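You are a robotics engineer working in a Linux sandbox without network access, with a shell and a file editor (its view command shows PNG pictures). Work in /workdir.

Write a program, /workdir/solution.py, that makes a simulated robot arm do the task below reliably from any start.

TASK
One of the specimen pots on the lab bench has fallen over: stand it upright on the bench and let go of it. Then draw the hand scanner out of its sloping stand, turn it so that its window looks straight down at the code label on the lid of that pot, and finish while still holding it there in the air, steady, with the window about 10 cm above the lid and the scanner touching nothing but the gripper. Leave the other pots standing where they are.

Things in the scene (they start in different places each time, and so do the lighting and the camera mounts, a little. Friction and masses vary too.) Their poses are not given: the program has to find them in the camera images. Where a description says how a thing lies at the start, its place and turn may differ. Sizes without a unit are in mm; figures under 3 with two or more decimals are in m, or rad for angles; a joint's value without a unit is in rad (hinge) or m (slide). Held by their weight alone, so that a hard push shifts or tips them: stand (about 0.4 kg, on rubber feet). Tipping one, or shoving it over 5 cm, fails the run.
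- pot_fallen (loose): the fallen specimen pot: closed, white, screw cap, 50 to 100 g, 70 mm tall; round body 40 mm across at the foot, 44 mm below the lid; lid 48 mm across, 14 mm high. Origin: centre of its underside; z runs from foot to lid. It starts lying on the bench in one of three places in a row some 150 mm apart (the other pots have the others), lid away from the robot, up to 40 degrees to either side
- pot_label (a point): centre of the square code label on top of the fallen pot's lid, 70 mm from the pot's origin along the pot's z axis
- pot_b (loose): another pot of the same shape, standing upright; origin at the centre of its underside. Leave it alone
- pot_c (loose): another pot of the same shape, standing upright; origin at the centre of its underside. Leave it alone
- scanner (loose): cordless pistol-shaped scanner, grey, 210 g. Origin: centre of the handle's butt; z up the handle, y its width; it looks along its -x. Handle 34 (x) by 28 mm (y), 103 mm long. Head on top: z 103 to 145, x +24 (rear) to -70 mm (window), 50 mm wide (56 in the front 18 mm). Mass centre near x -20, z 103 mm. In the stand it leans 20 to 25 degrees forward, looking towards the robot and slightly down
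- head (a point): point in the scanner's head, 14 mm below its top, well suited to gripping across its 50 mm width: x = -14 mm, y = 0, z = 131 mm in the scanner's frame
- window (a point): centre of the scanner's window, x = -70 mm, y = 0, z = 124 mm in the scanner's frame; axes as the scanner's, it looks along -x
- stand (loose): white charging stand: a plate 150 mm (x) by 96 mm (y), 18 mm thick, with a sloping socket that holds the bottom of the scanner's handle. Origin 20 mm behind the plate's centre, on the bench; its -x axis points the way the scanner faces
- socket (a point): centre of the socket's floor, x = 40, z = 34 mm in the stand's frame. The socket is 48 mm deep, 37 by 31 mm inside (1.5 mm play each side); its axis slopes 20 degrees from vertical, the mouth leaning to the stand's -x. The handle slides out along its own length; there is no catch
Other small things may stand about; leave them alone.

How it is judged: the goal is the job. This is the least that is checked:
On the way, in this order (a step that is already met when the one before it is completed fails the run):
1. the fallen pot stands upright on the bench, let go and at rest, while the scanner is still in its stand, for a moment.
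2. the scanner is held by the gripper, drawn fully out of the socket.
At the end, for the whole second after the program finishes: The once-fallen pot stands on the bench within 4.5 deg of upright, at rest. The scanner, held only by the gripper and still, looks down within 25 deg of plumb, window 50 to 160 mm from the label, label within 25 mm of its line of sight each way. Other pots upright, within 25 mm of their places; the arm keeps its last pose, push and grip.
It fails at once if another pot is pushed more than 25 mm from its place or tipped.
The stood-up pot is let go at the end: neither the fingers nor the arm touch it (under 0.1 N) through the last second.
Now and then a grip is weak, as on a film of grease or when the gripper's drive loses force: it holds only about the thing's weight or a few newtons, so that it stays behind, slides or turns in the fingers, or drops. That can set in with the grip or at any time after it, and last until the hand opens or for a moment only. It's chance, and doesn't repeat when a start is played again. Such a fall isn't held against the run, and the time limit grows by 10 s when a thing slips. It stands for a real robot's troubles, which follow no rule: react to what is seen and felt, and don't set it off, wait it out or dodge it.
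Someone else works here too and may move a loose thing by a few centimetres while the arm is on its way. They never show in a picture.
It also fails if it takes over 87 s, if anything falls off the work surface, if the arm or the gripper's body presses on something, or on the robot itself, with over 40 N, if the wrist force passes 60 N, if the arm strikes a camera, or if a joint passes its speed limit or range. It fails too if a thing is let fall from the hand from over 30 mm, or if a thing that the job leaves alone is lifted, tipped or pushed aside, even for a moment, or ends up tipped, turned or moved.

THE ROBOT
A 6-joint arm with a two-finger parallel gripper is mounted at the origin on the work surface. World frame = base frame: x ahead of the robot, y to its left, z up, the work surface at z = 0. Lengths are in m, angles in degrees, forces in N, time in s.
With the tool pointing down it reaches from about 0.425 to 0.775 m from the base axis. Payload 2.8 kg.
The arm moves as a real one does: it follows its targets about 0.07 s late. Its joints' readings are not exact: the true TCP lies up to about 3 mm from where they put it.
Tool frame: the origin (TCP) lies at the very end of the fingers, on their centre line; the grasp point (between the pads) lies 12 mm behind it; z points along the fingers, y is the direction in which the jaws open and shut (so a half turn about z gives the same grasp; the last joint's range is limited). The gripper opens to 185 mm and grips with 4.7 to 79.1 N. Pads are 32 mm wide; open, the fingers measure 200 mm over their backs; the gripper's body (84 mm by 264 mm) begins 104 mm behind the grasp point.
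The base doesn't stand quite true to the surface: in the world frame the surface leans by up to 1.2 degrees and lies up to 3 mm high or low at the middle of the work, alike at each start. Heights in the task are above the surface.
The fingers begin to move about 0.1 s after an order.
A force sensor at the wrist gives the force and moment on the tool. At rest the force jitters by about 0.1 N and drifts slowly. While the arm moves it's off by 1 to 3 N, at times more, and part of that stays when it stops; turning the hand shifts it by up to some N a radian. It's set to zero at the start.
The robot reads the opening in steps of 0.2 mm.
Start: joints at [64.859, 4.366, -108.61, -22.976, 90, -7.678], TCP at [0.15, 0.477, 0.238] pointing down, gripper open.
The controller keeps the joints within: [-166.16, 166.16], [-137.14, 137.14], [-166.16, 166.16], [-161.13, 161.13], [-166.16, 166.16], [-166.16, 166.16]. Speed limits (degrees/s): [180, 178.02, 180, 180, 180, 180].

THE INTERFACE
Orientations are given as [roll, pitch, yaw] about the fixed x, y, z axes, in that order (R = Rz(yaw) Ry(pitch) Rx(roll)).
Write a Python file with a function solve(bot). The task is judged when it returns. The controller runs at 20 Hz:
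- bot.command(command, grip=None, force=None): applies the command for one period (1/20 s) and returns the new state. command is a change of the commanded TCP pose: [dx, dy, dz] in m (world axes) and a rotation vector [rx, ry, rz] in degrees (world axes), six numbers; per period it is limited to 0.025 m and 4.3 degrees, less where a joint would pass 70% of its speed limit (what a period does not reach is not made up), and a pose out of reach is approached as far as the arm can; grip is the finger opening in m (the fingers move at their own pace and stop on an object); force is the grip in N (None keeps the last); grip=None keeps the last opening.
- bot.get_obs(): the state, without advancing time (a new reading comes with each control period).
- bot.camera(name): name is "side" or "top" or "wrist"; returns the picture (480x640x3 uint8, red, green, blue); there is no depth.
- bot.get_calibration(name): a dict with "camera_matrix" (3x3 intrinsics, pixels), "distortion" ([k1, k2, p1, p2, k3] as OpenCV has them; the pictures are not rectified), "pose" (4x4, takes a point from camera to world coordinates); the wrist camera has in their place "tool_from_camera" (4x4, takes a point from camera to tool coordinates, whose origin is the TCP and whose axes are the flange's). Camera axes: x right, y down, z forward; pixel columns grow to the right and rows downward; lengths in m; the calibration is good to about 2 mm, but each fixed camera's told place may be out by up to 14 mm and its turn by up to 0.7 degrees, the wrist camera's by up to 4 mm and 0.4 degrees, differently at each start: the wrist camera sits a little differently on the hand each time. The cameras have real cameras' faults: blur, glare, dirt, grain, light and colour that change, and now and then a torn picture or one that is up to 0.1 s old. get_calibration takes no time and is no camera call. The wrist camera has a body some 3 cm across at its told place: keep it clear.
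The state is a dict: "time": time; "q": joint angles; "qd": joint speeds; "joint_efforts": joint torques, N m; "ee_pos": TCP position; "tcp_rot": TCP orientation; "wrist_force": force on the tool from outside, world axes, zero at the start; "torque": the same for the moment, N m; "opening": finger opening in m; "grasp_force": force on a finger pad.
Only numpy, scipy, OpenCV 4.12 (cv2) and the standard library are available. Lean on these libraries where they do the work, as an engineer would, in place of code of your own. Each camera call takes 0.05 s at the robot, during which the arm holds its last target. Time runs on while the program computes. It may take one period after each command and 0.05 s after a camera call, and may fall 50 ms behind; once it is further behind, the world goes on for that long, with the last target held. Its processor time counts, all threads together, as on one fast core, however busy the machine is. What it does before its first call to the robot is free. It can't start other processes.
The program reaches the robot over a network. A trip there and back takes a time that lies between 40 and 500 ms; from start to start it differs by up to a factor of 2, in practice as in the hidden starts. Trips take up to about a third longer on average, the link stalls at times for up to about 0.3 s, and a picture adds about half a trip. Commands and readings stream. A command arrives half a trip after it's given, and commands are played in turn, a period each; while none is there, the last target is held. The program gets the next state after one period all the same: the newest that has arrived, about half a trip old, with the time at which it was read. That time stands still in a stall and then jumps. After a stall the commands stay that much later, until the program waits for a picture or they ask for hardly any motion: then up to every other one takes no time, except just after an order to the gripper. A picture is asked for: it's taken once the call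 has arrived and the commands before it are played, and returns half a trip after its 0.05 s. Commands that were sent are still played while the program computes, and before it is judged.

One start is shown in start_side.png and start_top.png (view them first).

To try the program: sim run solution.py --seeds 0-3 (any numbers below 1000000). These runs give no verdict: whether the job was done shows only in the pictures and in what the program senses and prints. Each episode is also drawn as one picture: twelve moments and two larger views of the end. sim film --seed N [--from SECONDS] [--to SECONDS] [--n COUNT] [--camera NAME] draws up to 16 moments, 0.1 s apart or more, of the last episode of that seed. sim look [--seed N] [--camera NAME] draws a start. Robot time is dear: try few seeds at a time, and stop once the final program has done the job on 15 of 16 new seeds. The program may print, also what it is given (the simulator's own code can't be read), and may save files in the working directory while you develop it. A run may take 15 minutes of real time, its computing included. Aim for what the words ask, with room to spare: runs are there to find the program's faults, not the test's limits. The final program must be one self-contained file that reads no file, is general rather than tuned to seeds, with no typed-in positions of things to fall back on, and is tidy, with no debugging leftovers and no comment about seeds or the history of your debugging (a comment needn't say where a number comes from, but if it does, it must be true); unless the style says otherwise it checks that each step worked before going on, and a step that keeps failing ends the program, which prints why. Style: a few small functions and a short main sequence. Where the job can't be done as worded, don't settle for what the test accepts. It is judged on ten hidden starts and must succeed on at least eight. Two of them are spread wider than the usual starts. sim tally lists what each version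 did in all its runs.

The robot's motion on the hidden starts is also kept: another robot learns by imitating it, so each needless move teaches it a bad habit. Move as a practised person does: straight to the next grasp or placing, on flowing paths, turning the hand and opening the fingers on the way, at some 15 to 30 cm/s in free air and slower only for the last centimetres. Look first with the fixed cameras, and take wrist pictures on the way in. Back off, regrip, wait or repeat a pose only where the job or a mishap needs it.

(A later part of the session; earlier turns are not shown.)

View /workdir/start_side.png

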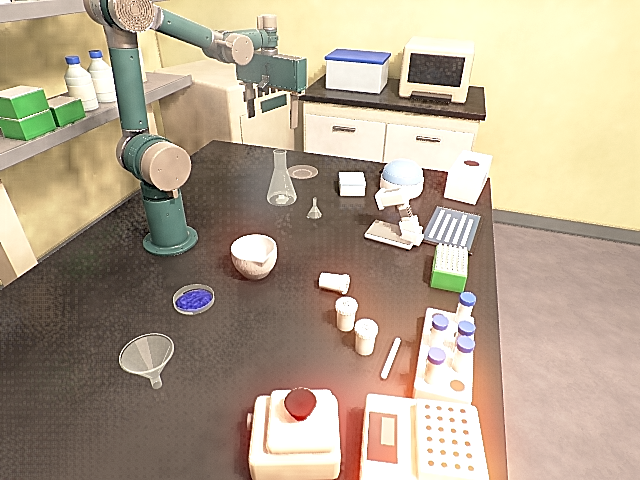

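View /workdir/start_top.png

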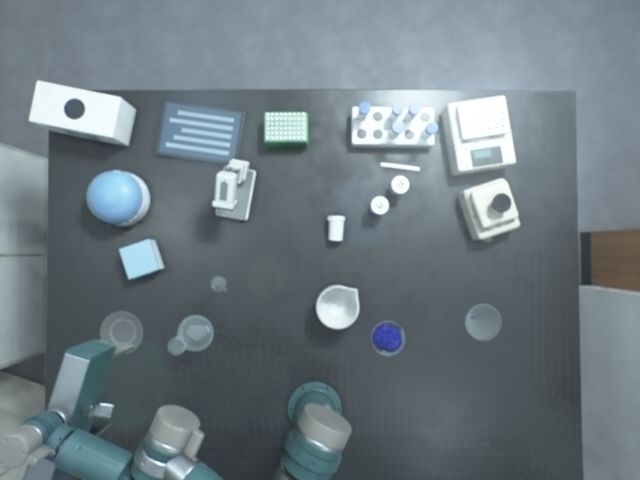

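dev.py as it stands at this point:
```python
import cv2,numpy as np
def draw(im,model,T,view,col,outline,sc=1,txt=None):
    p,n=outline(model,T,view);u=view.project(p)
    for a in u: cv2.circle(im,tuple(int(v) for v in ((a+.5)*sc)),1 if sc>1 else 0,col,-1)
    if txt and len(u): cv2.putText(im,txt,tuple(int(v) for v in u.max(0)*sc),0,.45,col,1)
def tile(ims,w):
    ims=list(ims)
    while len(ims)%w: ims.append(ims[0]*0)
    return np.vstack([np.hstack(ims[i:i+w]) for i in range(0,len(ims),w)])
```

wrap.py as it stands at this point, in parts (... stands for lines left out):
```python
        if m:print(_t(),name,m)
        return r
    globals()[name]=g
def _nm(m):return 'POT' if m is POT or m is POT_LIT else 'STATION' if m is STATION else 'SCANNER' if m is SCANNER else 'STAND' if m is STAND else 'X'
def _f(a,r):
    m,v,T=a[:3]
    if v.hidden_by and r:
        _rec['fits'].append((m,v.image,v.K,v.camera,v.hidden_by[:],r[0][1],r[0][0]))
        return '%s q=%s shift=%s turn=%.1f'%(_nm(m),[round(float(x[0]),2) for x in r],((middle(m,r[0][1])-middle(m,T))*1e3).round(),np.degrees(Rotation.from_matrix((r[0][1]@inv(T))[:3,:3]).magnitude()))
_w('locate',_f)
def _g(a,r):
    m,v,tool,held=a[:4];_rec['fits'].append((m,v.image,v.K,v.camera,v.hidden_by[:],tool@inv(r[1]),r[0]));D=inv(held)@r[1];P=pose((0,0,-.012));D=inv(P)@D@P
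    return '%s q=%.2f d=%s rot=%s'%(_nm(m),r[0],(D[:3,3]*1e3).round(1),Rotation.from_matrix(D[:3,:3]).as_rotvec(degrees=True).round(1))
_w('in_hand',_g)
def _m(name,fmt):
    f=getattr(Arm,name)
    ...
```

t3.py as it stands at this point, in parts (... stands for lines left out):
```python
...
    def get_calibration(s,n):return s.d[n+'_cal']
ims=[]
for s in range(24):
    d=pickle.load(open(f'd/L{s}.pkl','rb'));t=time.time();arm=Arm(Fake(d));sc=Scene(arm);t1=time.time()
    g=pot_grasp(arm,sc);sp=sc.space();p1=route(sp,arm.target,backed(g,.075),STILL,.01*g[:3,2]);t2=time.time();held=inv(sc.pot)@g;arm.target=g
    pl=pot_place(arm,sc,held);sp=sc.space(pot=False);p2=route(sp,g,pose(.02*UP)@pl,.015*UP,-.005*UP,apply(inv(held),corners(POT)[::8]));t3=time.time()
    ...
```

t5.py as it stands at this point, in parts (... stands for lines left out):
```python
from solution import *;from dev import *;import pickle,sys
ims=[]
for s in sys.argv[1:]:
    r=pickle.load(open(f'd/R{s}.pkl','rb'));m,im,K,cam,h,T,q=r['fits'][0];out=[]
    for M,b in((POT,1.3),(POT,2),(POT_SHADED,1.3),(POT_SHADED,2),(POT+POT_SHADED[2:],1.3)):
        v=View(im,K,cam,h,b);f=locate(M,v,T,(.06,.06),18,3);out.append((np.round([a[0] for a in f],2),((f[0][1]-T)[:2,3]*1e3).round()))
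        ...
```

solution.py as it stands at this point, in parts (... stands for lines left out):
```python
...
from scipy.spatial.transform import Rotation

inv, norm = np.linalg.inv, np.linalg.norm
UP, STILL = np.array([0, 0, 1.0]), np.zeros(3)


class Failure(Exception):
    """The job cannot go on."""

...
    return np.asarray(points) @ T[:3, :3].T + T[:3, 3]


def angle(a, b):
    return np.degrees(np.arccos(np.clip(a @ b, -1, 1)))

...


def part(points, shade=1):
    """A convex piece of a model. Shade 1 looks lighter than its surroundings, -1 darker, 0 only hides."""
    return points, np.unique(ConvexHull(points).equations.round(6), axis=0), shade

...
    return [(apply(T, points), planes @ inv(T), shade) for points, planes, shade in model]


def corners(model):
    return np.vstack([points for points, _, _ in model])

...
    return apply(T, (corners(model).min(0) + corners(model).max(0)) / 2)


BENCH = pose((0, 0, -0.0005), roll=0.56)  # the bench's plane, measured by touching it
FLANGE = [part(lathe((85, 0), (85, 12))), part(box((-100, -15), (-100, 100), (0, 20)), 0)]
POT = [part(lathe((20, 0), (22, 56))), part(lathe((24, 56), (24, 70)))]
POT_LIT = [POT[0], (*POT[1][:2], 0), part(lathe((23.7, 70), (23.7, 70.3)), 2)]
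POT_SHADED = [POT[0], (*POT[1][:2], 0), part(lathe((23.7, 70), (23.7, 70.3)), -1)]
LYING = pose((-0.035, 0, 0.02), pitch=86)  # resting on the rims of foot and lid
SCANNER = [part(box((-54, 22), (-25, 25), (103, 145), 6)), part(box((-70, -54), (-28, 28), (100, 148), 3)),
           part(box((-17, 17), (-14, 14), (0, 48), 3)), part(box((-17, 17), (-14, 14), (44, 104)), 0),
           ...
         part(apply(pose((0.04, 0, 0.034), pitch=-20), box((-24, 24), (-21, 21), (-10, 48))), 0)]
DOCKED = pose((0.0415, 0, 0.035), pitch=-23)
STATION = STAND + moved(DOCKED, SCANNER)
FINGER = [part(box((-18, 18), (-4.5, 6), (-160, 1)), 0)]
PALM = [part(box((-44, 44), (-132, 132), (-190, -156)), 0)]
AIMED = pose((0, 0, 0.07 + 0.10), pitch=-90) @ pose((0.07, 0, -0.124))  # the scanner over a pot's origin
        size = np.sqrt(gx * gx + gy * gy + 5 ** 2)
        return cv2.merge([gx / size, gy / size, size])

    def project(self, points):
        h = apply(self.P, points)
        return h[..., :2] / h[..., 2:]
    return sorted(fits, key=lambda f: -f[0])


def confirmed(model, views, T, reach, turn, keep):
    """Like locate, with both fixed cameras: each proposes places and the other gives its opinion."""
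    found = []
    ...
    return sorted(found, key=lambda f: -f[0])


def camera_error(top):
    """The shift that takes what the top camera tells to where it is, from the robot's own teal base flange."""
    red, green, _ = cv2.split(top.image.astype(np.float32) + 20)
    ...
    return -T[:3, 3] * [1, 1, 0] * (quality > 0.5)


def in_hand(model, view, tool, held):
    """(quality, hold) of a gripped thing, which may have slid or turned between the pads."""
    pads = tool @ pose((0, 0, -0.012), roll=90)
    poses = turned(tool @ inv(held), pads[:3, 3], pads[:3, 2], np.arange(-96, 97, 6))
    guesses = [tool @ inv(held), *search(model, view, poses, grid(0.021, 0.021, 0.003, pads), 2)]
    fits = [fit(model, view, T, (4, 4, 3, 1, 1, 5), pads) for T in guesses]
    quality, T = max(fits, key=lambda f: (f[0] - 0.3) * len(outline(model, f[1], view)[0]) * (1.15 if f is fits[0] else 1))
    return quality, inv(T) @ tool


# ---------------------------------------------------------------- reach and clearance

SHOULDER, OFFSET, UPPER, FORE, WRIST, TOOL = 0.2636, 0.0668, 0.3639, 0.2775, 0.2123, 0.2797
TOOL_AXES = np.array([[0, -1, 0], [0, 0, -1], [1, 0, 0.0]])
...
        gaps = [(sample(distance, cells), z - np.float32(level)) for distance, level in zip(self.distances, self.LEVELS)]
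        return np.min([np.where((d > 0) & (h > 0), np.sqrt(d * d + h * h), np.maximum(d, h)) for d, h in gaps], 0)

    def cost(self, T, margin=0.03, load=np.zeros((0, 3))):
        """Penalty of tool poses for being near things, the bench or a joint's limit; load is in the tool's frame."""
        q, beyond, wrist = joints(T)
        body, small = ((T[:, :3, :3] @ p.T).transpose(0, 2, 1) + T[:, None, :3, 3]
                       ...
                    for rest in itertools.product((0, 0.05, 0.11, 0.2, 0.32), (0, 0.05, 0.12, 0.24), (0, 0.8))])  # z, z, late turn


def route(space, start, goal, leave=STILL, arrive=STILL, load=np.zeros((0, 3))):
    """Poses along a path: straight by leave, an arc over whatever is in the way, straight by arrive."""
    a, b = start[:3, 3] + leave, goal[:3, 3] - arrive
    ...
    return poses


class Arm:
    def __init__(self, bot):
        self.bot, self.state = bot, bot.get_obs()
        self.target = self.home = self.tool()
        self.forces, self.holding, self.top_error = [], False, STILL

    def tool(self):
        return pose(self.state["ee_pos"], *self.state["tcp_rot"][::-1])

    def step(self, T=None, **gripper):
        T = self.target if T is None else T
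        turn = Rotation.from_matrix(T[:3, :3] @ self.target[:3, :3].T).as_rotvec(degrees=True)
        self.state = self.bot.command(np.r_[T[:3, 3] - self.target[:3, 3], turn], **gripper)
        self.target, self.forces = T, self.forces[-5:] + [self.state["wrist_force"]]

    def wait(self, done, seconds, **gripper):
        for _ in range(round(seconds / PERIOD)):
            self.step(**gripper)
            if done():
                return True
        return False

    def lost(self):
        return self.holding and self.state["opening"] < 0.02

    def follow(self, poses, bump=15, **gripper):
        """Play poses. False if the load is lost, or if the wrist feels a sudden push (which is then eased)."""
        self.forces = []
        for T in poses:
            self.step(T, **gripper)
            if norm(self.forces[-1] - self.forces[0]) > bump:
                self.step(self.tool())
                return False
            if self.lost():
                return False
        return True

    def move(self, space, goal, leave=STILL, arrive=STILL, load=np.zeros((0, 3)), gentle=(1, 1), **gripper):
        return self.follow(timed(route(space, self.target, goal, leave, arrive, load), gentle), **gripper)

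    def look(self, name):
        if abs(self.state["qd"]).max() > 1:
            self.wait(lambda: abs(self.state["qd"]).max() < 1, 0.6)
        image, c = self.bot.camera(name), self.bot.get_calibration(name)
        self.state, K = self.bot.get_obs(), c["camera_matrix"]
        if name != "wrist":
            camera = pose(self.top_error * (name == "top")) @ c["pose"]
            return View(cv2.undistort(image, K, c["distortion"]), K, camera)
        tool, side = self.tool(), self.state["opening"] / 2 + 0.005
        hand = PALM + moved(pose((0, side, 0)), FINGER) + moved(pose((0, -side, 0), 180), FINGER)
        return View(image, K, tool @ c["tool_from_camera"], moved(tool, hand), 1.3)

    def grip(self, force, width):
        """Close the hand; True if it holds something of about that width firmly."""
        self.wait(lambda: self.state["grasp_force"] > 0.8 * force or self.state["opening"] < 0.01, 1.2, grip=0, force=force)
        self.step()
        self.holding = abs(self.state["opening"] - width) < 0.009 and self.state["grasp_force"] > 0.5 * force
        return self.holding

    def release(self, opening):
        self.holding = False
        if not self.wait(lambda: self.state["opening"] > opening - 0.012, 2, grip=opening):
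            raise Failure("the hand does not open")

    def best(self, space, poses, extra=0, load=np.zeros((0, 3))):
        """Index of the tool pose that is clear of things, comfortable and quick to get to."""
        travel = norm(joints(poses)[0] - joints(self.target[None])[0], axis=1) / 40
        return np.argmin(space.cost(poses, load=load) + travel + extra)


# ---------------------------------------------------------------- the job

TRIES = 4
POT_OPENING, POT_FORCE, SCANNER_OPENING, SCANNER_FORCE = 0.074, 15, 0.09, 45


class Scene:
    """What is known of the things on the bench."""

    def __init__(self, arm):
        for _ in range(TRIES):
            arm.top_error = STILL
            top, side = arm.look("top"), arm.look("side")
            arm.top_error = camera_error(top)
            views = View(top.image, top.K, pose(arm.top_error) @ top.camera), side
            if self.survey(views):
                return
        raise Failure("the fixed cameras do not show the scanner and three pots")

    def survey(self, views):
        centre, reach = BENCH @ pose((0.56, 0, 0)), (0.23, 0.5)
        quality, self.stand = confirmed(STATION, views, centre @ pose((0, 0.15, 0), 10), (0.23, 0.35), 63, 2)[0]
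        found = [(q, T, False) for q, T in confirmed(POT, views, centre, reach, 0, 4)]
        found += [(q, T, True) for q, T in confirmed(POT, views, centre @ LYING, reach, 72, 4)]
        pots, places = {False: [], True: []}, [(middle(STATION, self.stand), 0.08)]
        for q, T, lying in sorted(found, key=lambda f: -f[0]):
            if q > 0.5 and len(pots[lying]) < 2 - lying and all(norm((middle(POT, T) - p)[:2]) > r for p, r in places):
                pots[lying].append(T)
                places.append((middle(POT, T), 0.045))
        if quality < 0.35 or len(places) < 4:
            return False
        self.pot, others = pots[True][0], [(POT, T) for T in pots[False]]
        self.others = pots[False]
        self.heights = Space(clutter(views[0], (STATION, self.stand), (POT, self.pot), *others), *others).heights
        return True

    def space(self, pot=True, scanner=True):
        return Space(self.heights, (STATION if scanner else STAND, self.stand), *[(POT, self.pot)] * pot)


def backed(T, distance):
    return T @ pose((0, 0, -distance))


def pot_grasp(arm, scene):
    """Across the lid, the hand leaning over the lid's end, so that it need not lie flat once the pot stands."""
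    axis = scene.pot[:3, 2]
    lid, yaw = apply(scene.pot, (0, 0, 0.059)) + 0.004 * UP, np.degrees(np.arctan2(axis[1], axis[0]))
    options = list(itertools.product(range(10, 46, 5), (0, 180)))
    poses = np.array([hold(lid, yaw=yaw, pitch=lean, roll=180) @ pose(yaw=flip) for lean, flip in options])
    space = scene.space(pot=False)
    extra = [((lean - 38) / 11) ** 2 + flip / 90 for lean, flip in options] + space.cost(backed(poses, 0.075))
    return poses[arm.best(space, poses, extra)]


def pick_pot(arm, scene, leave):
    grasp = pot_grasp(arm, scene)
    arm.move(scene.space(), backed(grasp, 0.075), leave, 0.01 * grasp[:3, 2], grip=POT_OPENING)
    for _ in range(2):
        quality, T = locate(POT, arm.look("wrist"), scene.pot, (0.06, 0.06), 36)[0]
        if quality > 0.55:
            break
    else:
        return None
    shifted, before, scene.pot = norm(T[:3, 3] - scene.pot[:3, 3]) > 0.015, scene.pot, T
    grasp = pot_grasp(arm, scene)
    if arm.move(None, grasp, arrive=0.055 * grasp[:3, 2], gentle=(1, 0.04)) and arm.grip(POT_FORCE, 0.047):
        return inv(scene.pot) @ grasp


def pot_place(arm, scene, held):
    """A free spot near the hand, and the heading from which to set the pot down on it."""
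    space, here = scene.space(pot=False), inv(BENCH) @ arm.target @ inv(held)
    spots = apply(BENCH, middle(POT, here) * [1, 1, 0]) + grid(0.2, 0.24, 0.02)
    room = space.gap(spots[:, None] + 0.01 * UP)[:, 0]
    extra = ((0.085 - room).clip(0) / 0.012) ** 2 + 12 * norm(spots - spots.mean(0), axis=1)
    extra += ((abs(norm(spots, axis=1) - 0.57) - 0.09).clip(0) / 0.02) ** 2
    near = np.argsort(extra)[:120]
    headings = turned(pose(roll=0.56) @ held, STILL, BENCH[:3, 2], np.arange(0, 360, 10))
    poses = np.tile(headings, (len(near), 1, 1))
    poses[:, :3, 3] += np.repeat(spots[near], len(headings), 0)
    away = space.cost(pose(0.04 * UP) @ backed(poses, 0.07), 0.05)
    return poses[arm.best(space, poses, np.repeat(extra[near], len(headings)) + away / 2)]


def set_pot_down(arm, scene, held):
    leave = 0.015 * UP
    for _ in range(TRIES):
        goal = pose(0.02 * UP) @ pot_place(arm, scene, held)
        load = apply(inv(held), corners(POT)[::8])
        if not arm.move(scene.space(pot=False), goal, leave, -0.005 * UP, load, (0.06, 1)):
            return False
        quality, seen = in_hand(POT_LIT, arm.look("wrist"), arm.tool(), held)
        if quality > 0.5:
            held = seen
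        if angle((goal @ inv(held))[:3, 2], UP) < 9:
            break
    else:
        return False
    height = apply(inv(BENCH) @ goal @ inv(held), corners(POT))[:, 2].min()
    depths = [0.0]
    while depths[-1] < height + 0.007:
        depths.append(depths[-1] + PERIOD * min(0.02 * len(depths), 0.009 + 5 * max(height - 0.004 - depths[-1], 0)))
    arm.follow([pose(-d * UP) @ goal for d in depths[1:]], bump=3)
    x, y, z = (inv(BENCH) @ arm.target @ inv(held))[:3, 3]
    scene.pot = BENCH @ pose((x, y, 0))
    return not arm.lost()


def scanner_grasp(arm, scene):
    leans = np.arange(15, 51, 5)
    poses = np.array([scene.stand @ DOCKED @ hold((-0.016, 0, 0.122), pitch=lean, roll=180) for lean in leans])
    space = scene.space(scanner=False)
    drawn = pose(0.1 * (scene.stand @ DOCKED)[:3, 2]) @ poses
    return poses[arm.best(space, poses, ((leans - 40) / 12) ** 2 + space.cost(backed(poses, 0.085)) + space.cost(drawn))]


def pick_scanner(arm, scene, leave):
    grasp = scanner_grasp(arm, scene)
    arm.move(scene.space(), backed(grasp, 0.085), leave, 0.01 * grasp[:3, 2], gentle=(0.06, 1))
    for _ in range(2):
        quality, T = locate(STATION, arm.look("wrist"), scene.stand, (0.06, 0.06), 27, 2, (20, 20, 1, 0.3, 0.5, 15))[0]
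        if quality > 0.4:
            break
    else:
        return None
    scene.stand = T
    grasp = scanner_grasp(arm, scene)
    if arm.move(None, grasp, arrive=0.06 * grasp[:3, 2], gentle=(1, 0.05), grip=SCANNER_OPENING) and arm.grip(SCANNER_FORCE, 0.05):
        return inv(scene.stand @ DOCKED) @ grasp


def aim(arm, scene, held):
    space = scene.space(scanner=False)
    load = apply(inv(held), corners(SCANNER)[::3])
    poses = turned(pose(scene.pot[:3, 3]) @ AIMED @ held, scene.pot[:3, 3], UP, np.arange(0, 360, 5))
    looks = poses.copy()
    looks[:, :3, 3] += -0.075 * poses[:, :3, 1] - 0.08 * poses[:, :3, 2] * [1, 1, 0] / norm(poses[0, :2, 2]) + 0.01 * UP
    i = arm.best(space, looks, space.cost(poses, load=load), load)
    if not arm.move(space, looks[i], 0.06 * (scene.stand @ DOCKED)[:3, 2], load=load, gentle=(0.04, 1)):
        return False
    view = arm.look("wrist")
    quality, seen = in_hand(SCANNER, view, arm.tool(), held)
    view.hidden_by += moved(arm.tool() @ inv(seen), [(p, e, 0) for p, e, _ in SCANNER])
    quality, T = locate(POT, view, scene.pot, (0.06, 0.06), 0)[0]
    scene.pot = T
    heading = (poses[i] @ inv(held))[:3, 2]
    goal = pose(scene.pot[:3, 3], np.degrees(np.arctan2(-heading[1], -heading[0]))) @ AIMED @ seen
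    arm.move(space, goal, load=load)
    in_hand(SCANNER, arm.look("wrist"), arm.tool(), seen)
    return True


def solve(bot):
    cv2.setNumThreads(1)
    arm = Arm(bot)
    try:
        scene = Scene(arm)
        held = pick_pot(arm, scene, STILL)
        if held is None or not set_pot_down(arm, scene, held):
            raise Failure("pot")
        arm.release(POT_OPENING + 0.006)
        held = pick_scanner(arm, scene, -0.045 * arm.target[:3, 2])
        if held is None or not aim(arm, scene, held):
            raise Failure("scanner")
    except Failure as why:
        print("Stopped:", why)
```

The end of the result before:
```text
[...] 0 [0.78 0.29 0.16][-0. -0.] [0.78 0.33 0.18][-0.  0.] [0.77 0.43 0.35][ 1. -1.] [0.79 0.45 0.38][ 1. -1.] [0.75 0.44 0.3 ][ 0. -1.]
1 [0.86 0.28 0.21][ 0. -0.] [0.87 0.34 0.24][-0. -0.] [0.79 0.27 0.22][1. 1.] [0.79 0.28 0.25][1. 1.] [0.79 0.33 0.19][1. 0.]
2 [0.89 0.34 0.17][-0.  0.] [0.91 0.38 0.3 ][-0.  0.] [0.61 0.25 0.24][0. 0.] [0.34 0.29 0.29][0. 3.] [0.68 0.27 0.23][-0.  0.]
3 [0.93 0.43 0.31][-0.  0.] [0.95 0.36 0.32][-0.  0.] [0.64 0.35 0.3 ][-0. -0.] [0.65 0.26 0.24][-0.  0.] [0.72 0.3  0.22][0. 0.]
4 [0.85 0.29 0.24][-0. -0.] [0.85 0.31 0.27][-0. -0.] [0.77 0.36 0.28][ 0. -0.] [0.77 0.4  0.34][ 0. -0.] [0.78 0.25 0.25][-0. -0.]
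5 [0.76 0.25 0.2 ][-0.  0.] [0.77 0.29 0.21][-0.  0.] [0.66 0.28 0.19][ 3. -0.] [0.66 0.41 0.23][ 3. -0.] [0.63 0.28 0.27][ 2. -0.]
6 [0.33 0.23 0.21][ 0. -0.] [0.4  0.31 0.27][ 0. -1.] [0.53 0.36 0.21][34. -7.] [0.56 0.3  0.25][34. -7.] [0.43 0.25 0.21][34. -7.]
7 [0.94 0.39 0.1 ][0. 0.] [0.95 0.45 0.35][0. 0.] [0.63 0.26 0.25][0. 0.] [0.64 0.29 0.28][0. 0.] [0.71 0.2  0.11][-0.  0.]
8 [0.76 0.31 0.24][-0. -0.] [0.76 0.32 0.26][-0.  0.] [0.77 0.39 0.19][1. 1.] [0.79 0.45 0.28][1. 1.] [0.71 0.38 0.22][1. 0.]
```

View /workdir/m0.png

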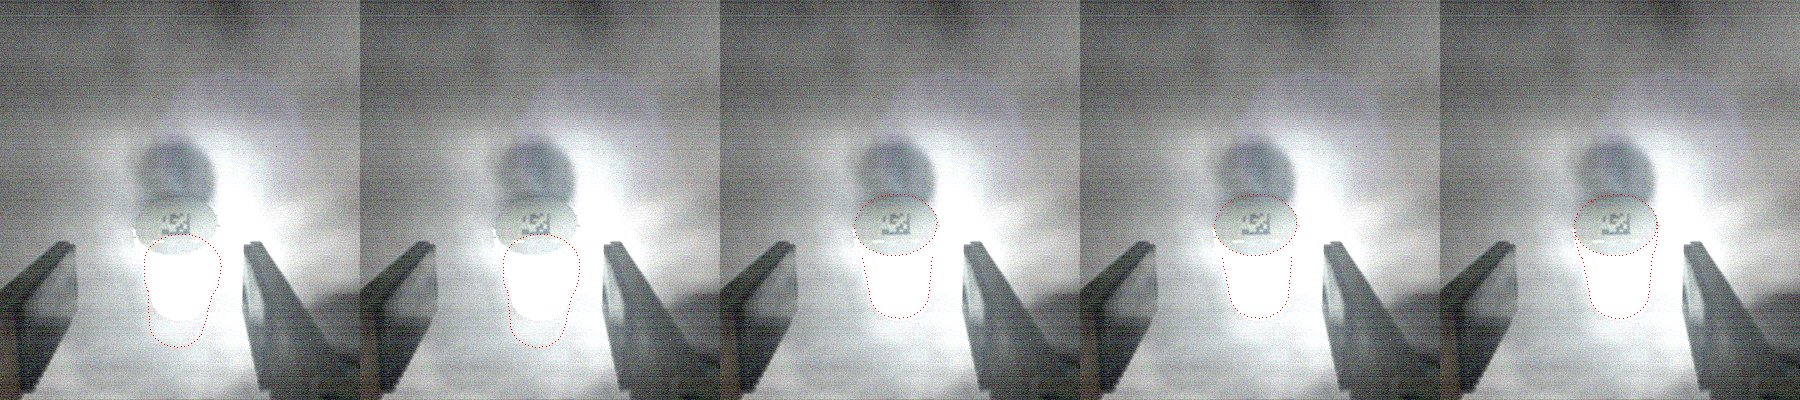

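```bash
cd /workdir; python3 - <<'E'
s=open('solution.py').read()
s=s[:s.index("# ---------------------------------------------------------------- the job")]
def rep(a,b):
    global s
    assert a in s,a
    s=s.replace(a,b)
rep('''    """A convex piece of a model. Shade 1 looks lighter than its surroundings, -1 darker, 0 only hides."""''',
'''    """A convex piece of a model. Shade 1: lighter than the bench, 2: than all around, -1: darker, 0: only hides."""''')
rep('''POT_LIT = [POT[0], (*POT[1][:2], 0), part(lathe((23.7, 70), (23.7, 70.3)), 2)]
POT_SHADED = [POT[0], (*POT[1][:2], 0), part(lathe((23.7, 70), (23.7, 70.3)), -1)]
''','''POT_LIT, POT_SHADED = (POT[:1] + hiding(POT[1:]) + [part(lathe((23.7, 70), (23.7, 70.3)), shade)] for shade in (2, -1))
''')
rep('''def corners(model):''','''def hiding(model):
    return [(points, planes, 0) for points, planes, _ in model]


def corners(model):''')
rep('''BENCH = pose(''','''def resting(model, **turn):
    """The pose of a thing that lies on the plane z = 0, so turned, with its middle over the origin."""
    T = pose(**turn)
    return pose(-np.r_[middle(model, T)[:2], apply(T, corners(model))[:, 2].min()]) @ T


BENCH = pose(''')
rep("LYING = pose((-0.035, 0, 0.02), pitch=86)  # resting on the rims of foot and lid","LYING = resting(POT, pitch=86)  # on the rims of foot and lid")
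rep("FINGER = [","""NOSE_DOWN = resting(SCANNER, pitch=-62)  # on the butt and the window's lower edge
SCANNER_RESTS = (NOSE_DOWN, resting(SCANNER, roll=87), resting(SCANNER, roll=-87), resting(SCANNER, roll=178))
FINGER = [""")
a=s.index("def in_hand(");b=s.index("# ---------------------------------------------------------------- reach")
s=s[:a]+'''def in_hand(model, view, tool, held):
    """The hold of a gripped thing, which may have slid or turned between the pads; None if it cannot be made out."""
    pads, expected = tool @ pose((0, 0, -0.012), roll=90), tool @ inv(held)
    poses = turned(expected, pads[:3, 3], pads[:3, 2], np.arange(-96, 97, 6))
    guesses = [expected, *search(model, view, poses, grid(0.027, 0.027, 0.003, pads), 2)]
    fits = [fit(model, view, T, (4, 4, 3, 1, 1, 4), pads) for T in guesses]
    evidence = np.array([(quality - 0.25) * len(outline(model, T, view)[0]) for quality, T in fits])
    quality, T = fits[np.argmax(evidence * [1.4, 1, 1])]
    return inv(T) @ tool if quality > 0.42 else None


'''+s[b:]
rep("def angle(a, b):",'''def apart(A, B):
    """Distance (m) and angle (degrees) between poses."""
    turn = Rotation.from_matrix(A[..., :3, :3] @ B[:3, :3].T)
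    return norm(A[..., :3, 3] - B[:3, 3], axis=-1), np.degrees(turn.magnitude())


def angle(a, b):''')
a=s.index("def confirmed(");b=s.index("def camera_error")
s=s[:a]+'''def confirmed(model, top, side, T, reach, turn, keep):
    """Like locate, with both fixed cameras: each proposes places and the other gives its opinion."""
    def opinion(view, guess):
        return locate(model, view, guess, (0.035, 0.035), 0, 1)[0]

    pairs = [(seen, opinion(side, seen[1])) for seen in locate(model, top, T, reach, turn, keep)]
    pairs += [(opinion(top, seen[1]), seen) for seen in locate(model, side, T, reach, turn, keep)]
    return sorted((((a + b) / 2, A if a > 0.5 else B) for (a, A), (b, B) in pairs), key=lambda f: -f[0])


'''+s[b:]
rep("def camera_error(top):","def top_error(top):")
rep("load=np.zeros((0, 3))","load=EMPTY")
rep("UP, STILL = np.array([0, 0, 1.0]), np.zeros(3)","UP, STILL, EMPTY = np.array([0, 0, 1.0]), np.zeros(3), np.zeros((0, 3))")
rep('''    def project(self, points):''','''    def shifted(self, error):
        return View(self.image, self.K, pose(error) @ self.camera)

    def project(self, points):''')
a=s.index("class Arm:")
s=s[:a]+'''class Arm:
    def __init__(self, bot):
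        self.bot, self.state = bot, bot.get_obs()
        self.target = self.home = self.tool()
        self.forces, self.holding, self.way_out = [], False, STILL

    def tool(self):
        return pose(self.state["ee_pos"], *self.state["tcp_rot"][::-1])

    def step(self, T=None, **gripper):
        T = self.target if T is None else T
        turn = Rotation.from_matrix(T[:3, :3] @ self.target[:3, :3].T).as_rotvec(degrees=True)
        self.state = self.bot.command(np.r_[T[:3, 3] - self.target[:3, 3], turn], **gripper)
        self.target, self.forces = T, self.forces[-5:] + [self.state["wrist_force"]]

    def wait(self, done, seconds, **gripper):
        for _ in range(round(seconds / PERIOD)):
            self.step(**gripper)
            if done():
                return True
        return False

    def follow(self, poses, bump=15, **gripper):
        """Play poses. False if the load is lost, or if the wrist feels a sudden push (which is then eased)."""
        self.forces = []
        for T in poses:
            self.step(T, **gripper)
            if norm(self.forces[-1] - self.forces[0]) > bump:
                self.step(self.tool())
                return False
            if self.holding and self.state["opening"] < 0.02:
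                self.holding = False
                return False
        return True

    def move(self, space, goal, arrive=STILL, load=EMPTY, end_speed=1, **gripper):
        """Go to a pose, first taking the straight way out of the last grasp, if there is one."""
        leave, self.way_out = self.way_out, STILL
        path = route(space, self.target, goal, leave, arrive, load)
        if joints(path)[1].any():
            raise Failure("the next pose is out of reach")
        return self.follow(timed(path, (0.05 if leave.any() else 1, end_speed)), **gripper)

    def look(self, name):
        if abs(self.state["qd"]).max() > 1:
            self.wait(lambda: abs(self.state["qd"]).max() < 1, 0.6)
        image, c = self.bot.camera(name), self.bot.get_calibration(name)
        self.state, K = self.bot.get_obs(), c["camera_matrix"]
        if name != "wrist":
            return View(cv2.undistort(image, K, c["distortion"]), K, c["pose"])
        tool, side = self.tool(), self.state["opening"] / 2 + 0.005
        hand = PALM + moved(pose((0, side, 0)), FINGER) + moved(pose((0, -side, 0), 180), FINGER)
        return View(image, K, tool @ c["tool_from_camera"], moved(tool, hand), 1.5)

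    def grip(self, force, width):
        """Close the hand; True if it holds something of about that width firmly."""
        self.wait(lambda: self.state["grasp_force"] > 0.8 * force or self.state["opening"] < 0.01, 1.5, grip=0, force=force)
        self.step()
        self.holding = abs(self.state["opening"] - width) < 0.009 and self.state["grasp_force"] > 0.5 * force
        return self.holding

    def release(self):
        self.holding, self.way_out = False, -0.045 * self.target[:3, 2]
        if not self.wait(lambda: self.state["opening"] > OPENING - 0.005, 3, grip=OPENING):
            raise Failure("the hand does not open")

    def best(self, space, poses, extra=0, load=EMPTY):
        """Index of the tool pose that is clear of things, comfortable and quick to get to."""
        travel = norm(joints(poses)[0] - joints(self.target[None])[0], axis=1) / 50 + apart(poses, self.target)[1] / 90
        return np.argmin(space.cost(poses, load=load) + travel + extra)


# ---------------------------------------------------------------- what is on the bench

WORK_AREA, WORK_REACH = BENCH @ pose((0.54, 0, 0)), (0.25, 0.5)


def upright(pot):
    return angle(pot[:3, 2], UP) < 10


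def pots_seen(top, side, turn, taken):
    """Distinct pots, standing or lying, clearest first, away from the taken (place, radius)."""
    found = confirmed(POT, top, side, WORK_AREA, WORK_REACH, 0, 4)
    found += confirmed(POT, top, side, WORK_AREA @ LYING, WORK_REACH, turn, 4)
    for quality, T in sorted(found, key=lambda f: -f[0]):
        if quality > 0.45 and all(norm((middle(POT, T) - place)[:2]) > radius for place, radius in taken):
            taken = taken + [(middle(POT, T), 0.045)]
            yield quality, T


class Scene:
    """The poses of pot, other pots, stand and scanner (None while it is in the stand), and the heights of the rest."""

    def __init__(self, arm):
        for attempt in range(TRIES):
            top, side = arm.look("top"), arm.look("side")
            self.top_error, self.scanner = top_error(top), None
            top = top.shifted(self.top_error)
            quality, self.stand = confirmed(STATION, top, side, WORK_AREA, WORK_REACH, 72, 2)[0]
            pots = [T for _, T in pots_seen(top, side, 72, [(middle(STATION, self.stand), 0.08)])]
            fallen, self.others = [T for T in pots if not upright(T)], [T for T in pots if upright(T)][:2]
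            if quality > 0.35 and fallen and (len(self.others) == 2 or attempt):
                break
        else:
            raise Failure("the fixed cameras do not show the scanner and a fallen pot")
        self.pot, others = fallen[0], [(POT, T) for T in self.others]
        self.heights = Space(clutter(top, (STATION, self.stand), (POT, self.pot), *others), *others).heights
        errors = [middle(POT, T) - middle(POT, locate(POT, side, T, (0.04, 0.04), 0, 1)[0][1]) for T in pots[:3]]
        self.side_error = np.median(errors, 0)

    def space(self, pot=True, scanner=True):
        return Space(self.heights, (STAND, self.stand), *[(POT, self.pot)] * pot, *[(SCANNER, self.scanner_pose())] * scanner)

    def scanner_pose(self):
        return self.stand @ DOCKED if self.scanner is None else self.scanner

    def see_pot(self, view, turn=27):
        """Look for the pot near where it was, in the same posture; True if it is there."""
        best = 0.47, None
        for model in (POT, POT_LIT if upright(self.pot) else POT_SHADED):
            for quality, T in locate(model, view, self.pot, (0.055, 0.055), turn * (not upright(self.pot))):
                if quality > best[0] and all(norm((middle(POT, T) - other[:3, 3])[:2]) > 0.04 for other in self.others):
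                    best = quality, T
        if best[1] is not None:
            self.pot = best[1]
        return best[1] is not None

    def see_scanner(self, view):
        if self.scanner is None:
            quality, T = locate(STATION, view, self.stand, (0.055, 0.055), 27, 2, (20, 20, 1, 0.3, 0.5, 15))[0]
            self.stand = T if quality > 0.42 else self.stand
        else:
            quality, T = locate(SCANNER, view, self.scanner, (0.04, 0.04), 27, 2, (20, 20, 1, 2, 2, 15))[0]
            self.scanner = T if quality > 0.42 else self.scanner
        return quality > 0.42

    def take_stock(self, arm):
        """After a mishap: find pot and scanner anew; if the arm hides them, from its starting pose."""
        raised = pose(0.08 * UP * (arm.target[2, 3] < 0.15)) @ backed(arm.target, 0.05)
        for needed, stop in ((0.62, raised), (0.45, arm.home)):
            if not joints(stop[None])[1].any():
                arm.move(self.space(), stop)
            top, side = arm.look("top").shifted(self.top_error), arm.look("side").shifted(self.side_error)
            docked, stand = confirmed(STATION, top, side, self.stand, (0.05, 0.05), 18, 1)[0]
            found = [(docked, None)]
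            if docked < 0.62:
                found += [confirmed(SCANNER, top, side, WORK_AREA @ T, WORK_REACH, 180, 1)[0] for T in SCANNER_RESTS]
            quality, self.scanner = max(found, key=lambda f: f[0])
            self.stand = stand if self.scanner is None else self.stand
            taken = [(middle(SCANNER, self.scanner_pose()), 0.06)] + [(T[:3, 3], 0.045) for T in self.others]
            pot_quality, self.pot = next(pots_seen(top, side, 180, taken), (0, self.pot))
            if min(quality, pot_quality) > needed:
                return
        raise Failure("the pot or the scanner cannot be found again")


# ---------------------------------------------------------------- the job

def backed(T, distance):
    return T @ pose((0, 0, -distance))


def reach_for(arm, scene, plan, see):
    """Take the open hand to the grasp that plan gives, with a wrist picture on the way in. True if it got there."""
    for viewpoint in (backed(np.eye(4), STANDOFF), backed(pose(pitch=-25), 2 * STANDOFF)):  # the second is out of the glare
        goal = plan(arm, scene) @ viewpoint
        if not arm.move(scene.space(), goal, 0.01 * goal[:3, 2], grip=OPENING):
            return False
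        if see(arm.look("wrist")) or see(arm.look("wrist")):
            grasp = plan(arm, scene)
            distance, turn = apart(backed(grasp, STANDOFF), arm.target)
            space = scene.space() if distance > 0.06 or turn > 30 else None
            return arm.move(space, grasp, 0.058 * grasp[:3, 2], end_speed=0.045)
    return False


def pot_grasp(arm, scene):
    """Across the lid, the hand leaning over the lid's end, so that it need not lie flat once the pot stands."""
    axis = scene.pot[:3, 2]
    lid, yaw = apply(scene.pot, (0, 0, 0.059)) + 0.004 * UP, np.degrees(np.arctan2(axis[1], axis[0]))
    options = list(itertools.product(range(10, 41, 5), (0, 180)))
    poses = np.array([hold(lid, yaw=yaw, pitch=lean, roll=180) @ pose(yaw=flip) for lean, flip in options])
    space = scene.space(pot=False)
    extra = [((lean - 37) / 11) ** 2 + flip / 90 for lean, flip in options] + space.cost(backed(poses, STANDOFF))
    return poses[arm.best(space, poses, extra)]


def free_place(arm, space, held, room):
    """The tool pose that puts a thing's origin on a free spot near the hand, from the easiest heading."""
    spots = apply(BENCH, (arm.target @ inv(held))[:3, 3] * [1, 1, 0]) + grid(0.2, 0.24, 0.02)
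    extra = ((room - space.gap(spots[:, None])[:, 0]).clip(0) / 0.012) ** 2 + 12 * norm(spots - spots.mean(0), axis=1)
    extra += ((abs(norm(spots, axis=1) - 0.57) - 0.09).clip(0) / 0.02) ** 2
    near = np.argsort(extra)[:120]
    headings = turned(pose(-BENCH[:3, 3]) @ BENCH @ held, STILL, BENCH[:3, 2], np.arange(0, 360, 10))
    poses = np.tile(headings, (len(near), 1, 1))
    poses[:, :3, 3] += np.repeat(spots[near], len(headings), 0)
    way_out = space.cost(pose(0.04 * UP) @ backed(poses, 0.07), 0.05)
    return poses[arm.best(space, poses, np.repeat(extra[near], len(headings)) + way_out / 2)]


def lower(arm, height):
    """Go down by about a height, slowly at the end, until the load is felt to touch."""
    depths = [0.0]
    while depths[-1] < height + 0.007:
        depths.append(depths[-1] + PERIOD * min(0.02 * len(depths), 0.01 + 5 * max(height - 0.004 - depths[-1], 0)))
    arm.follow([pose(-depth * UP) @ arm.target for depth in depths[1:]], bump=3)


def stand_pot(arm, scene):
    """Pick the pot up, turn it upright, set it down and let go. True if it is then seen standing."""
    if not reach_for(arm, scene, pot_grasp, scene.see_pot) or not arm.grip(POT_FORCE, 0.047):
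        return False
    held, space, arm.way_out = inv(scene.pot) @ arm.target, scene.space(pot=False), 0.015 * UP
    for _ in range(TRIES):
        above = pose(0.02 * UP) @ free_place(arm, space, held, 0.085)
        arm.move(space, above, -0.005 * UP, apply(inv(held), corners(POT)[::8]))
        if not arm.holding:
            return False
        seen = in_hand(POT_LIT, arm.look("wrist"), arm.tool(), held)
        held = held if seen is None else seen
        if angle((arm.target @ inv(held))[:3, 2], UP) < 12:
            break
    lower(arm, apply(inv(BENCH) @ arm.target @ inv(held), corners(POT))[:, 2].min())
    scene.pot = BENCH @ pose(middle(POT, inv(BENCH) @ arm.target @ inv(held)) * [1, 1, 0])
    expected = scene.pot
    arm.release()
    return any(scene.see_pot(arm.look("wrist")) and apart(scene.pot, expected)[0] < 0.012 for _ in range(2))


def scanner_grasp(arm, scene):
    """Across the head, the hand leaning over its rear; on a scanner that lies on its side, across the window's frame."""
    options = [(hold((-0.016, 0, 0.122), pitch=lean, roll=180), (lean - 40) / 12) for lean in range(15, 51, 5)]
    if scene.scanner is not None:
        options += [(hold((-0.016, 0, 0.122), pitch=lean, roll=180), 1) for lean in (65, 130, 145)]
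        options += [(hold((-0.058, 0, 0.124), yaw=side * lean, roll=-side * 90), (lean - 35) / 8)
                    for lean in (20, 25, 30, 35) for side in (-1, 1)]
        options += [(held @ pose(yaw=180), dislike) for held, dislike in options]
    poses, space = scene.scanner_pose() @ np.array([held for held, _ in options]), scene.space(scanner=False)
    extra = np.array([dislike for _, dislike in options]) ** 2 + 1000 * ((poses[:, 2, 2] > -0.5) | (abs(poses[:, 2, 1]) > 0.25))
    return poses[arm.best(space, poses, extra + space.cost(backed(poses, STANDOFF)) + space.cost(pose(0.1 * UP) @ poses))]


def scan_pose(arm, scene, held, aside=0):
    """The tool pose that aims the window at the label, or one short of it, with the pot in view past the fingers."""
    space, load = scene.space(scanner=False), apply(inv(held), corners(SCANNER)[::3])
    poses = turned(pose(scene.pot[:3, 3]) @ AIMED @ held, scene.pot[:3, 3], UP, np.arange(0, 360, 5))
    stops = poses.copy()
    stops[:, :2, 3] -= aside * (0.095 * poses[:, :2, 1] + 0.11 * poses[:, :2, 2])
    costs = space.cost(poses, load=load)
    i = arm.best(space, stops, costs, load)
    return stops[i] if costs[i] < 12 else None


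def lay_scanner_down(arm, scene):
    """For a fresh grip: set the butt on the bench and let the scanner pivot in loose fingers on to its nose."""
    space, held = scene.space(scanner=False), NOSE_DOWN @ hold((-0.016, 0, 0.122), pitch=10, roll=180)
    end = free_place(arm, space, held, 0.12)
    scene.scanner = end @ inv(held) @ NOSE_DOWN
    swing = turned(end, apply(scene.scanner, (-0.017, 0, 0)), scene.scanner[:3, 1], np.linspace(60, 0, 30))
    swing[:, :3, :3] = end[:3, :3]
    arm.move(space, swing[0], -0.04 * UP, apply(inv(swing[0]), corners(moved(scene.scanner, SCANNER))[::3]), 0.05, force=LOOSE)
    arm.follow(timed(swing, (0.04, 0.02)))


def scan_pot(arm, scene):
    """Draw the scanner and aim it at the label. True once it is seen to sit still in the hand there."""
    if not reach_for(arm, scene, scanner_grasp, scene.see_scanner) or not arm.grip(SCANNER_FORCE, 0.049):
        return False
    held, space = inv(scene.scanner_pose()) @ arm.target, scene.space(scanner=False)
    arm.way_out = 0.07 * scene.scanner_pose()[:3, 2] if scene.scanner is None else 0.04 * UP
    aside = True
    for _ in range(TRIES + 1):
        goal = scan_pose(arm, scene, held, aside)
        if goal is None:
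            break
        arrived = arm.move(space, goal, load=apply(inv(held), corners(SCANNER)[::3]))
        if not arm.holding:
            return False
        view = arm.look("wrist")
        seen = in_hand(SCANNER, view, arm.tool(), held)
        if seen is None:
            continue
        distance, turn = apart(seen, held)
        slipped = distance > 0.006 or turn > 4.5
        held = seen if slipped else held
        if aside:
            view.hidden_by += moved(arm.tool() @ inv(held), hiding(SCANNER))
            aside = not (scene.see_pot(view) or True)
        elif arrived and not slipped:
            return True
    lay_scanner_down(arm, scene)
    return False


def solve(bot):
    cv2.setNumThreads(1)
    arm = Arm(bot)
    try:
        scene = Scene(arm)
        for _ in range(TRIES):
            if (upright(scene.pot) or stand_pot(arm, scene)) and scan_pot(arm, scene):
                print("Done: the pot stands and the scanner is held over its label.")
                return
            arm.release()
            scene.take_stock(arm)
        raise Failure("the scanner cannot be picked up and aimed" if upright(scene.pot) else "the pot cannot be stood up")
    except Failure as why:
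        print("Stopped:", why)
'''
rep("class Failure","TRIES = 4\nOPENING, STANDOFF = 0.076, 0.08\nPOT_FORCE, SCANNER_FORCE, LOOSE = 15, 45, 5\n\n\nclass Failure")
s=s.replace("np.zeros((0, 3))\n\n\nTRIES","np.zeros((0, 3))\nTRIES")
open('solution.py','w').write(s)
w=open('wrap.py').read()
w=w.replace("m,v,tool,held=a[:4];","m,v,tool,held=a[:4]\n    if r is None:_rec['fits'].append((m,v.image,v.K,v.camera,v.hidden_by[:],tool@inv(held),0));return 'None'\n    r=(fit(m,v,tool@inv(r),(1,1,1,1,1,1),tool)[0],r);")
w=w.replace("m is POT_LIT","m is POT_LIT or m is POT_SHADED").replace("        _rec['fits'].append((m,v.image,v.K,v.camera,v.hidden_by[:],r[0][1],r[0][0]))","        F=_rec['fits'];e=(m,v.image,v.K,v.camera,v.hidden_by[:],r[0][1],r[0][0])\n        if F and F[-1][1] is v.image and F[-1][0] is POT:F[-1]=max(F[-1],e,key=lambda x:x[6])\n        else:F.append(e)")
w=w.replace("def solve(bot):","_ts=Scene.take_stock\ndef _ts2(s,arm):\n    print(_t(),'take_stock');_ts(s,arm);print(_t(),' ->',middle(POT,s.pot).round(3),s.pot[:3,2].round(2),None if s.scanner is None else s.scanner[:3].round(2).tolist())\nScene.take_stock=_ts2\ndef solve(bot):")
open('wrap.py','w').write(w)
E
cat > t6.py <<'E'
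from solution import *;from dev import *;import pickle,time,solution
cv2.setNumThreads(1)
exec(open('t3.py').read().split('ims=[]')[0])
oc=solution.confirmed;ops=solution.pots_seen
def c(m,*a):
    r=oc(m,*a)
    if m is STATION:print('st',np.round([x[0] for x in r],2),r[0][1][:2,3].round(2),end=' ')
    return r
def p(*a):
    r=list(ops(*a));print([('U' if upright(T) else 'L')+'%.2f'%q for q,T in r],end=' ');return r
solution.confirmed=c;solution.pots_seen=p
for s in range(24):
    print(s,end=' ');d=pickle.load(open(f'd/L{s}.pkl','rb'));t=time.time();arm=Arm(Fake(d));sc=Scene(arm);print(sc.pot[:2,3].round(2),(sc.top_error[:2]*1e3).round(),(sc.side_error[:2]*1e3).round(),round(time.time()-t,2),end=' ')
    if s<9 and s!=6:
        r=pickle.load(open(f'd/R{s}.pkl','rb'));T=r['fits'][-2][5];v=arm.look('side');v=View(cv2.undistort(r['pics'][-2][1],v.K,d['side_cal']['distortion']),v.K,v.camera).shifted(sc.side_error);q,U=locate(POT,v,T,(.05,.05),0)[0];print('side at end %.2f'%q,((U-T)[:2,3]*1e3).round(),end='')
    print()
E
OMP_NUM_THREADS=1 python3 t6.py
python3 - <<'E'
import pickle,numpy as np
for s,t in((2,4.2),(3,4.0),(8,3.7)):
    r=pickle.load(open(f'/workdir/d/R{s}.pkl','rb'));o=min(r['log'],key=lambda o:abs(o['time']-t));print(o['ee_pos']-r['fits'][0][5][:3,3])
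E
```

```text
0 st [0.72 0.72 0.72 0.26] [0.47 0.25] ['L0.85', 'U0.82', 'U0.82', 'U0.65', 'U0.57', 'U0.57', 'L0.51'] [0.5  0.12] [-5. -9.] [ 6. -9.] 1.27 side at end 0.70 [ 1. -4.]
1 st [0.76 0.76 0.39 0.27] [0.57 0.32] ['U0.95', 'U0.95', 'L0.91', 'U0.56', 'L0.55', 'L0.49', 'U0.46'] [ 0.39 -0.24] [ 11. -18.] [-4. 12.] 1.32 side at end 0.63 [-3.  3.]
2 st [0.82 0.82 0.67 0.33] [0.56 0.18] ['U0.94', 'L0.92', 'U0.92', 'L0.59', 'L0.57', 'U0.57', 'U0.51'] [ 0.53 -0.21] [-11.  -5.] [-11. -11.] 1.18 side at end 0.64 [ 2. -5.]
3 st [0.72 0.72 0.72 0.28] [0.57 0.32] ['U0.95', 'U0.91', 'L0.89', 'U0.62', 'L0.60', 'U0.47'] [ 0.52 -0.43] [2. 9.] [-6.  3.] 1.3 side at end 0.93 [2. 3.]
4 st [0.84 0.84 0.84 0.75] [0.61 0.29] ['U0.96', 'L0.95', 'U0.88', 'U0.65', 'U0.63', 'L0.60'] [ 0.51 -0.23] [11. -8.] [4. 2.] 1.12 side at end 0.90 [-3. -0.]
5 st [0.74 0.74 0.57 0.33] [0.65 0.25] ['L0.82', 'U0.81', 'U0.67', 'L0.60', 'L0.60', 'U0.60', 'U0.54', 'U0.52'] [0.43 0.09] [-1. -7.] [  4. -10.] 1.06 side at end 0.59 [ 50. -40.]
6 st [0.78 0.78 0.78 0.49] [0.64 0.3 ] ['U0.96', 'L0.90', 'U0.84', 'U0.59', 'U0.55', 'U0.52'] [0.48 0.05] [11.  9.] [ 2. -8.] 1.13 
7 st [0.83 0.83 0.63 0.44] [0.58 0.23] ['U0.96', 'L0.96', 'U0.93', 'L0.64', 'U0.59', 'L0.59', 'L0.57', 'U0.56', 'U0.54', 'L0.46'] [0.58 0.07] [-1.  7.] [ 9. -3.] 1.17 side at end 0.96 [-1.  5.]
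8 st [0.85 0.85 0.85 0.43] [0.55 0.3 ] ['U0.97', 'L0.93', 'U0.89', 'L0.60', 'U0.56', 'L0.56'] [ 0.46 -0.14] [2. 4.] [4. 8.] 1.17 side at end 0.93 [ 1. -7.]
9 st [0.73 0.73 0.58 0.43] [0.66 0.31] ['L0.83', 'U0.80', 'U0.78', 'L0.64', 'U0.64', 'U0.58', 'U0.57', 'L0.53'] [0.58 0.06] [-14. -10.] [ 7. -6.] 1.19 
10 st [0.74 0.74 0.73 0.42] [0.58 0.38] ['L0.90', 'U0.88', 'U0.81', 'U0.62', 'L0.60', 'U0.51', 'U0.49', 'L0.45'] [0.51 0.01] [ 4. -6.] [ 10. -27.] 1.19 
11 st [0.78 0.78 0.77 0.26] [0.46 0.15] ['L0.95', 'U0.92', 'U0.91', 'L0.62', 'L0.58', 'U0.56'] [ 0.55 -0.11] [0. 0.] [-13.  -8.] 1.13 
12 st [0.84 0.84 0.84 0.42] [0.53 0.37] ['U0.94', 'U0.94', 'L0.93', 'U0.67'] [0.62 0.11] [ -1. -12.] [ 11. -11.] 1.16 
13 st [0.74 0.74 0.33 0.31] [0.56 0.32] ['U0.85', 'L0.84', 'U0.84', 'U0.62', 'L0.54', 'U0.54', 'L0.52', 'L0.52'] [0.47 0.05] [-10. -11.] [ 13. -12.] 1.13 
14 st [0.81 0.81 0.65 0.42] [0.59 0.17] ['U0.97', 'U0.97', 'L0.94', 'L0.63', 'U0.55', 'L0.55', 'U0.49'] [ 0.43 -0.28] [ 3. -7.] [ 0. 20.] 1.18 
15 st [0.84 0.84 0.7  0.42] [0.59 0.16] ['U0.97', 'L0.94', 'U0.92', 'L0.63', 'U0.58', 'L0.56', 'U0.46', 'L0.46'] [ 0.48 -0.25] [ 3. -4.] [ 4. -3.] 1.22 
16 st [0.86 0.86 0.86 0.35] [0.59 0.37] ['U0.97', 'U0.92', 'L0.89', 'U0.62', 'L0.60', 'L0.48'] [ 0.45 -0.09] [11. 10.] [-1.  9.] 1.16 
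17 st [0.74 0.73 0.73 0.4 ] [0.62 0.32] ['U0.83', 'U0.82', 'L0.80', 'L0.64', 'U0.62', 'U0.59', 'L0.54', 'U0.54', 'U0.46'] [ 0.42 -0.2 ] [ 16. -14.] [9. 1.] 1.14 
18 st [0.77 0.77 0.42 0.39] [0.61 0.29] ['U0.96', 'L0.94', 'U0.88', 'L0.65', 'U0.63', 'U0.56'] [ 0.54 -0.09] [-5. -6.] [  1. -17.] 1.14 
19 st [0.86 0.86 0.85 0.37] [0.54 0.34] ['U0.98', 'U0.97', 'L0.83', 'L0.62', 'L0.60', 'U0.55', 'U0.53', 'L0.51', 'U0.50', 'U0.49', 'L0.49'] [ 0.35 -0.41] [-13.  -8.] [-5.  7.] 1.14 
20 st [0.83 0.83 0.83 0.72] [0.63 0.13] ['U0.94', 'L0.94', 'U0.87', 'U0.58', 'L0.56', 'U0.54'] [ 0.39 -0.18] [ 9. 15.] [-2. 16.] 1.17 
21 st [0.83 0.83 0.83 0.33] [0.47 0.36] ['U0.94', 'L0.94', 'U0.90', 'L0.62', 'U0.60', 'L0.56'] [0.62 0.03] [ -9. -14.] [8. 5.] 1.23 
22 st [0.82 0.82 0.82 0.31] [0.54 0.29] ['U0.96', 'L0.95', 'U0.94', 'L0.60', 'U0.58', 'U0.56', 'U0.54', 'L0.48', 'L0.48'] [0.6  0.03] [8. 1.] [ 13. -18.] 1.21 
23 st [0.84 0.84 0.84 0.64] [0.6 0.2] ['U0.97', 'L0.94', 'U0.86', 'U0.64', 'L0.63', 'L0.59', 'U0.58'] [ 0.51 -0.09] [1. 3.] [15.  1.] 1.17 
[-0.03534348  0.13325053  0.14768229]
[-0.00401955  0.24642322  0.15035836]
[0.04044859 0.13066758 0.12237553]
```

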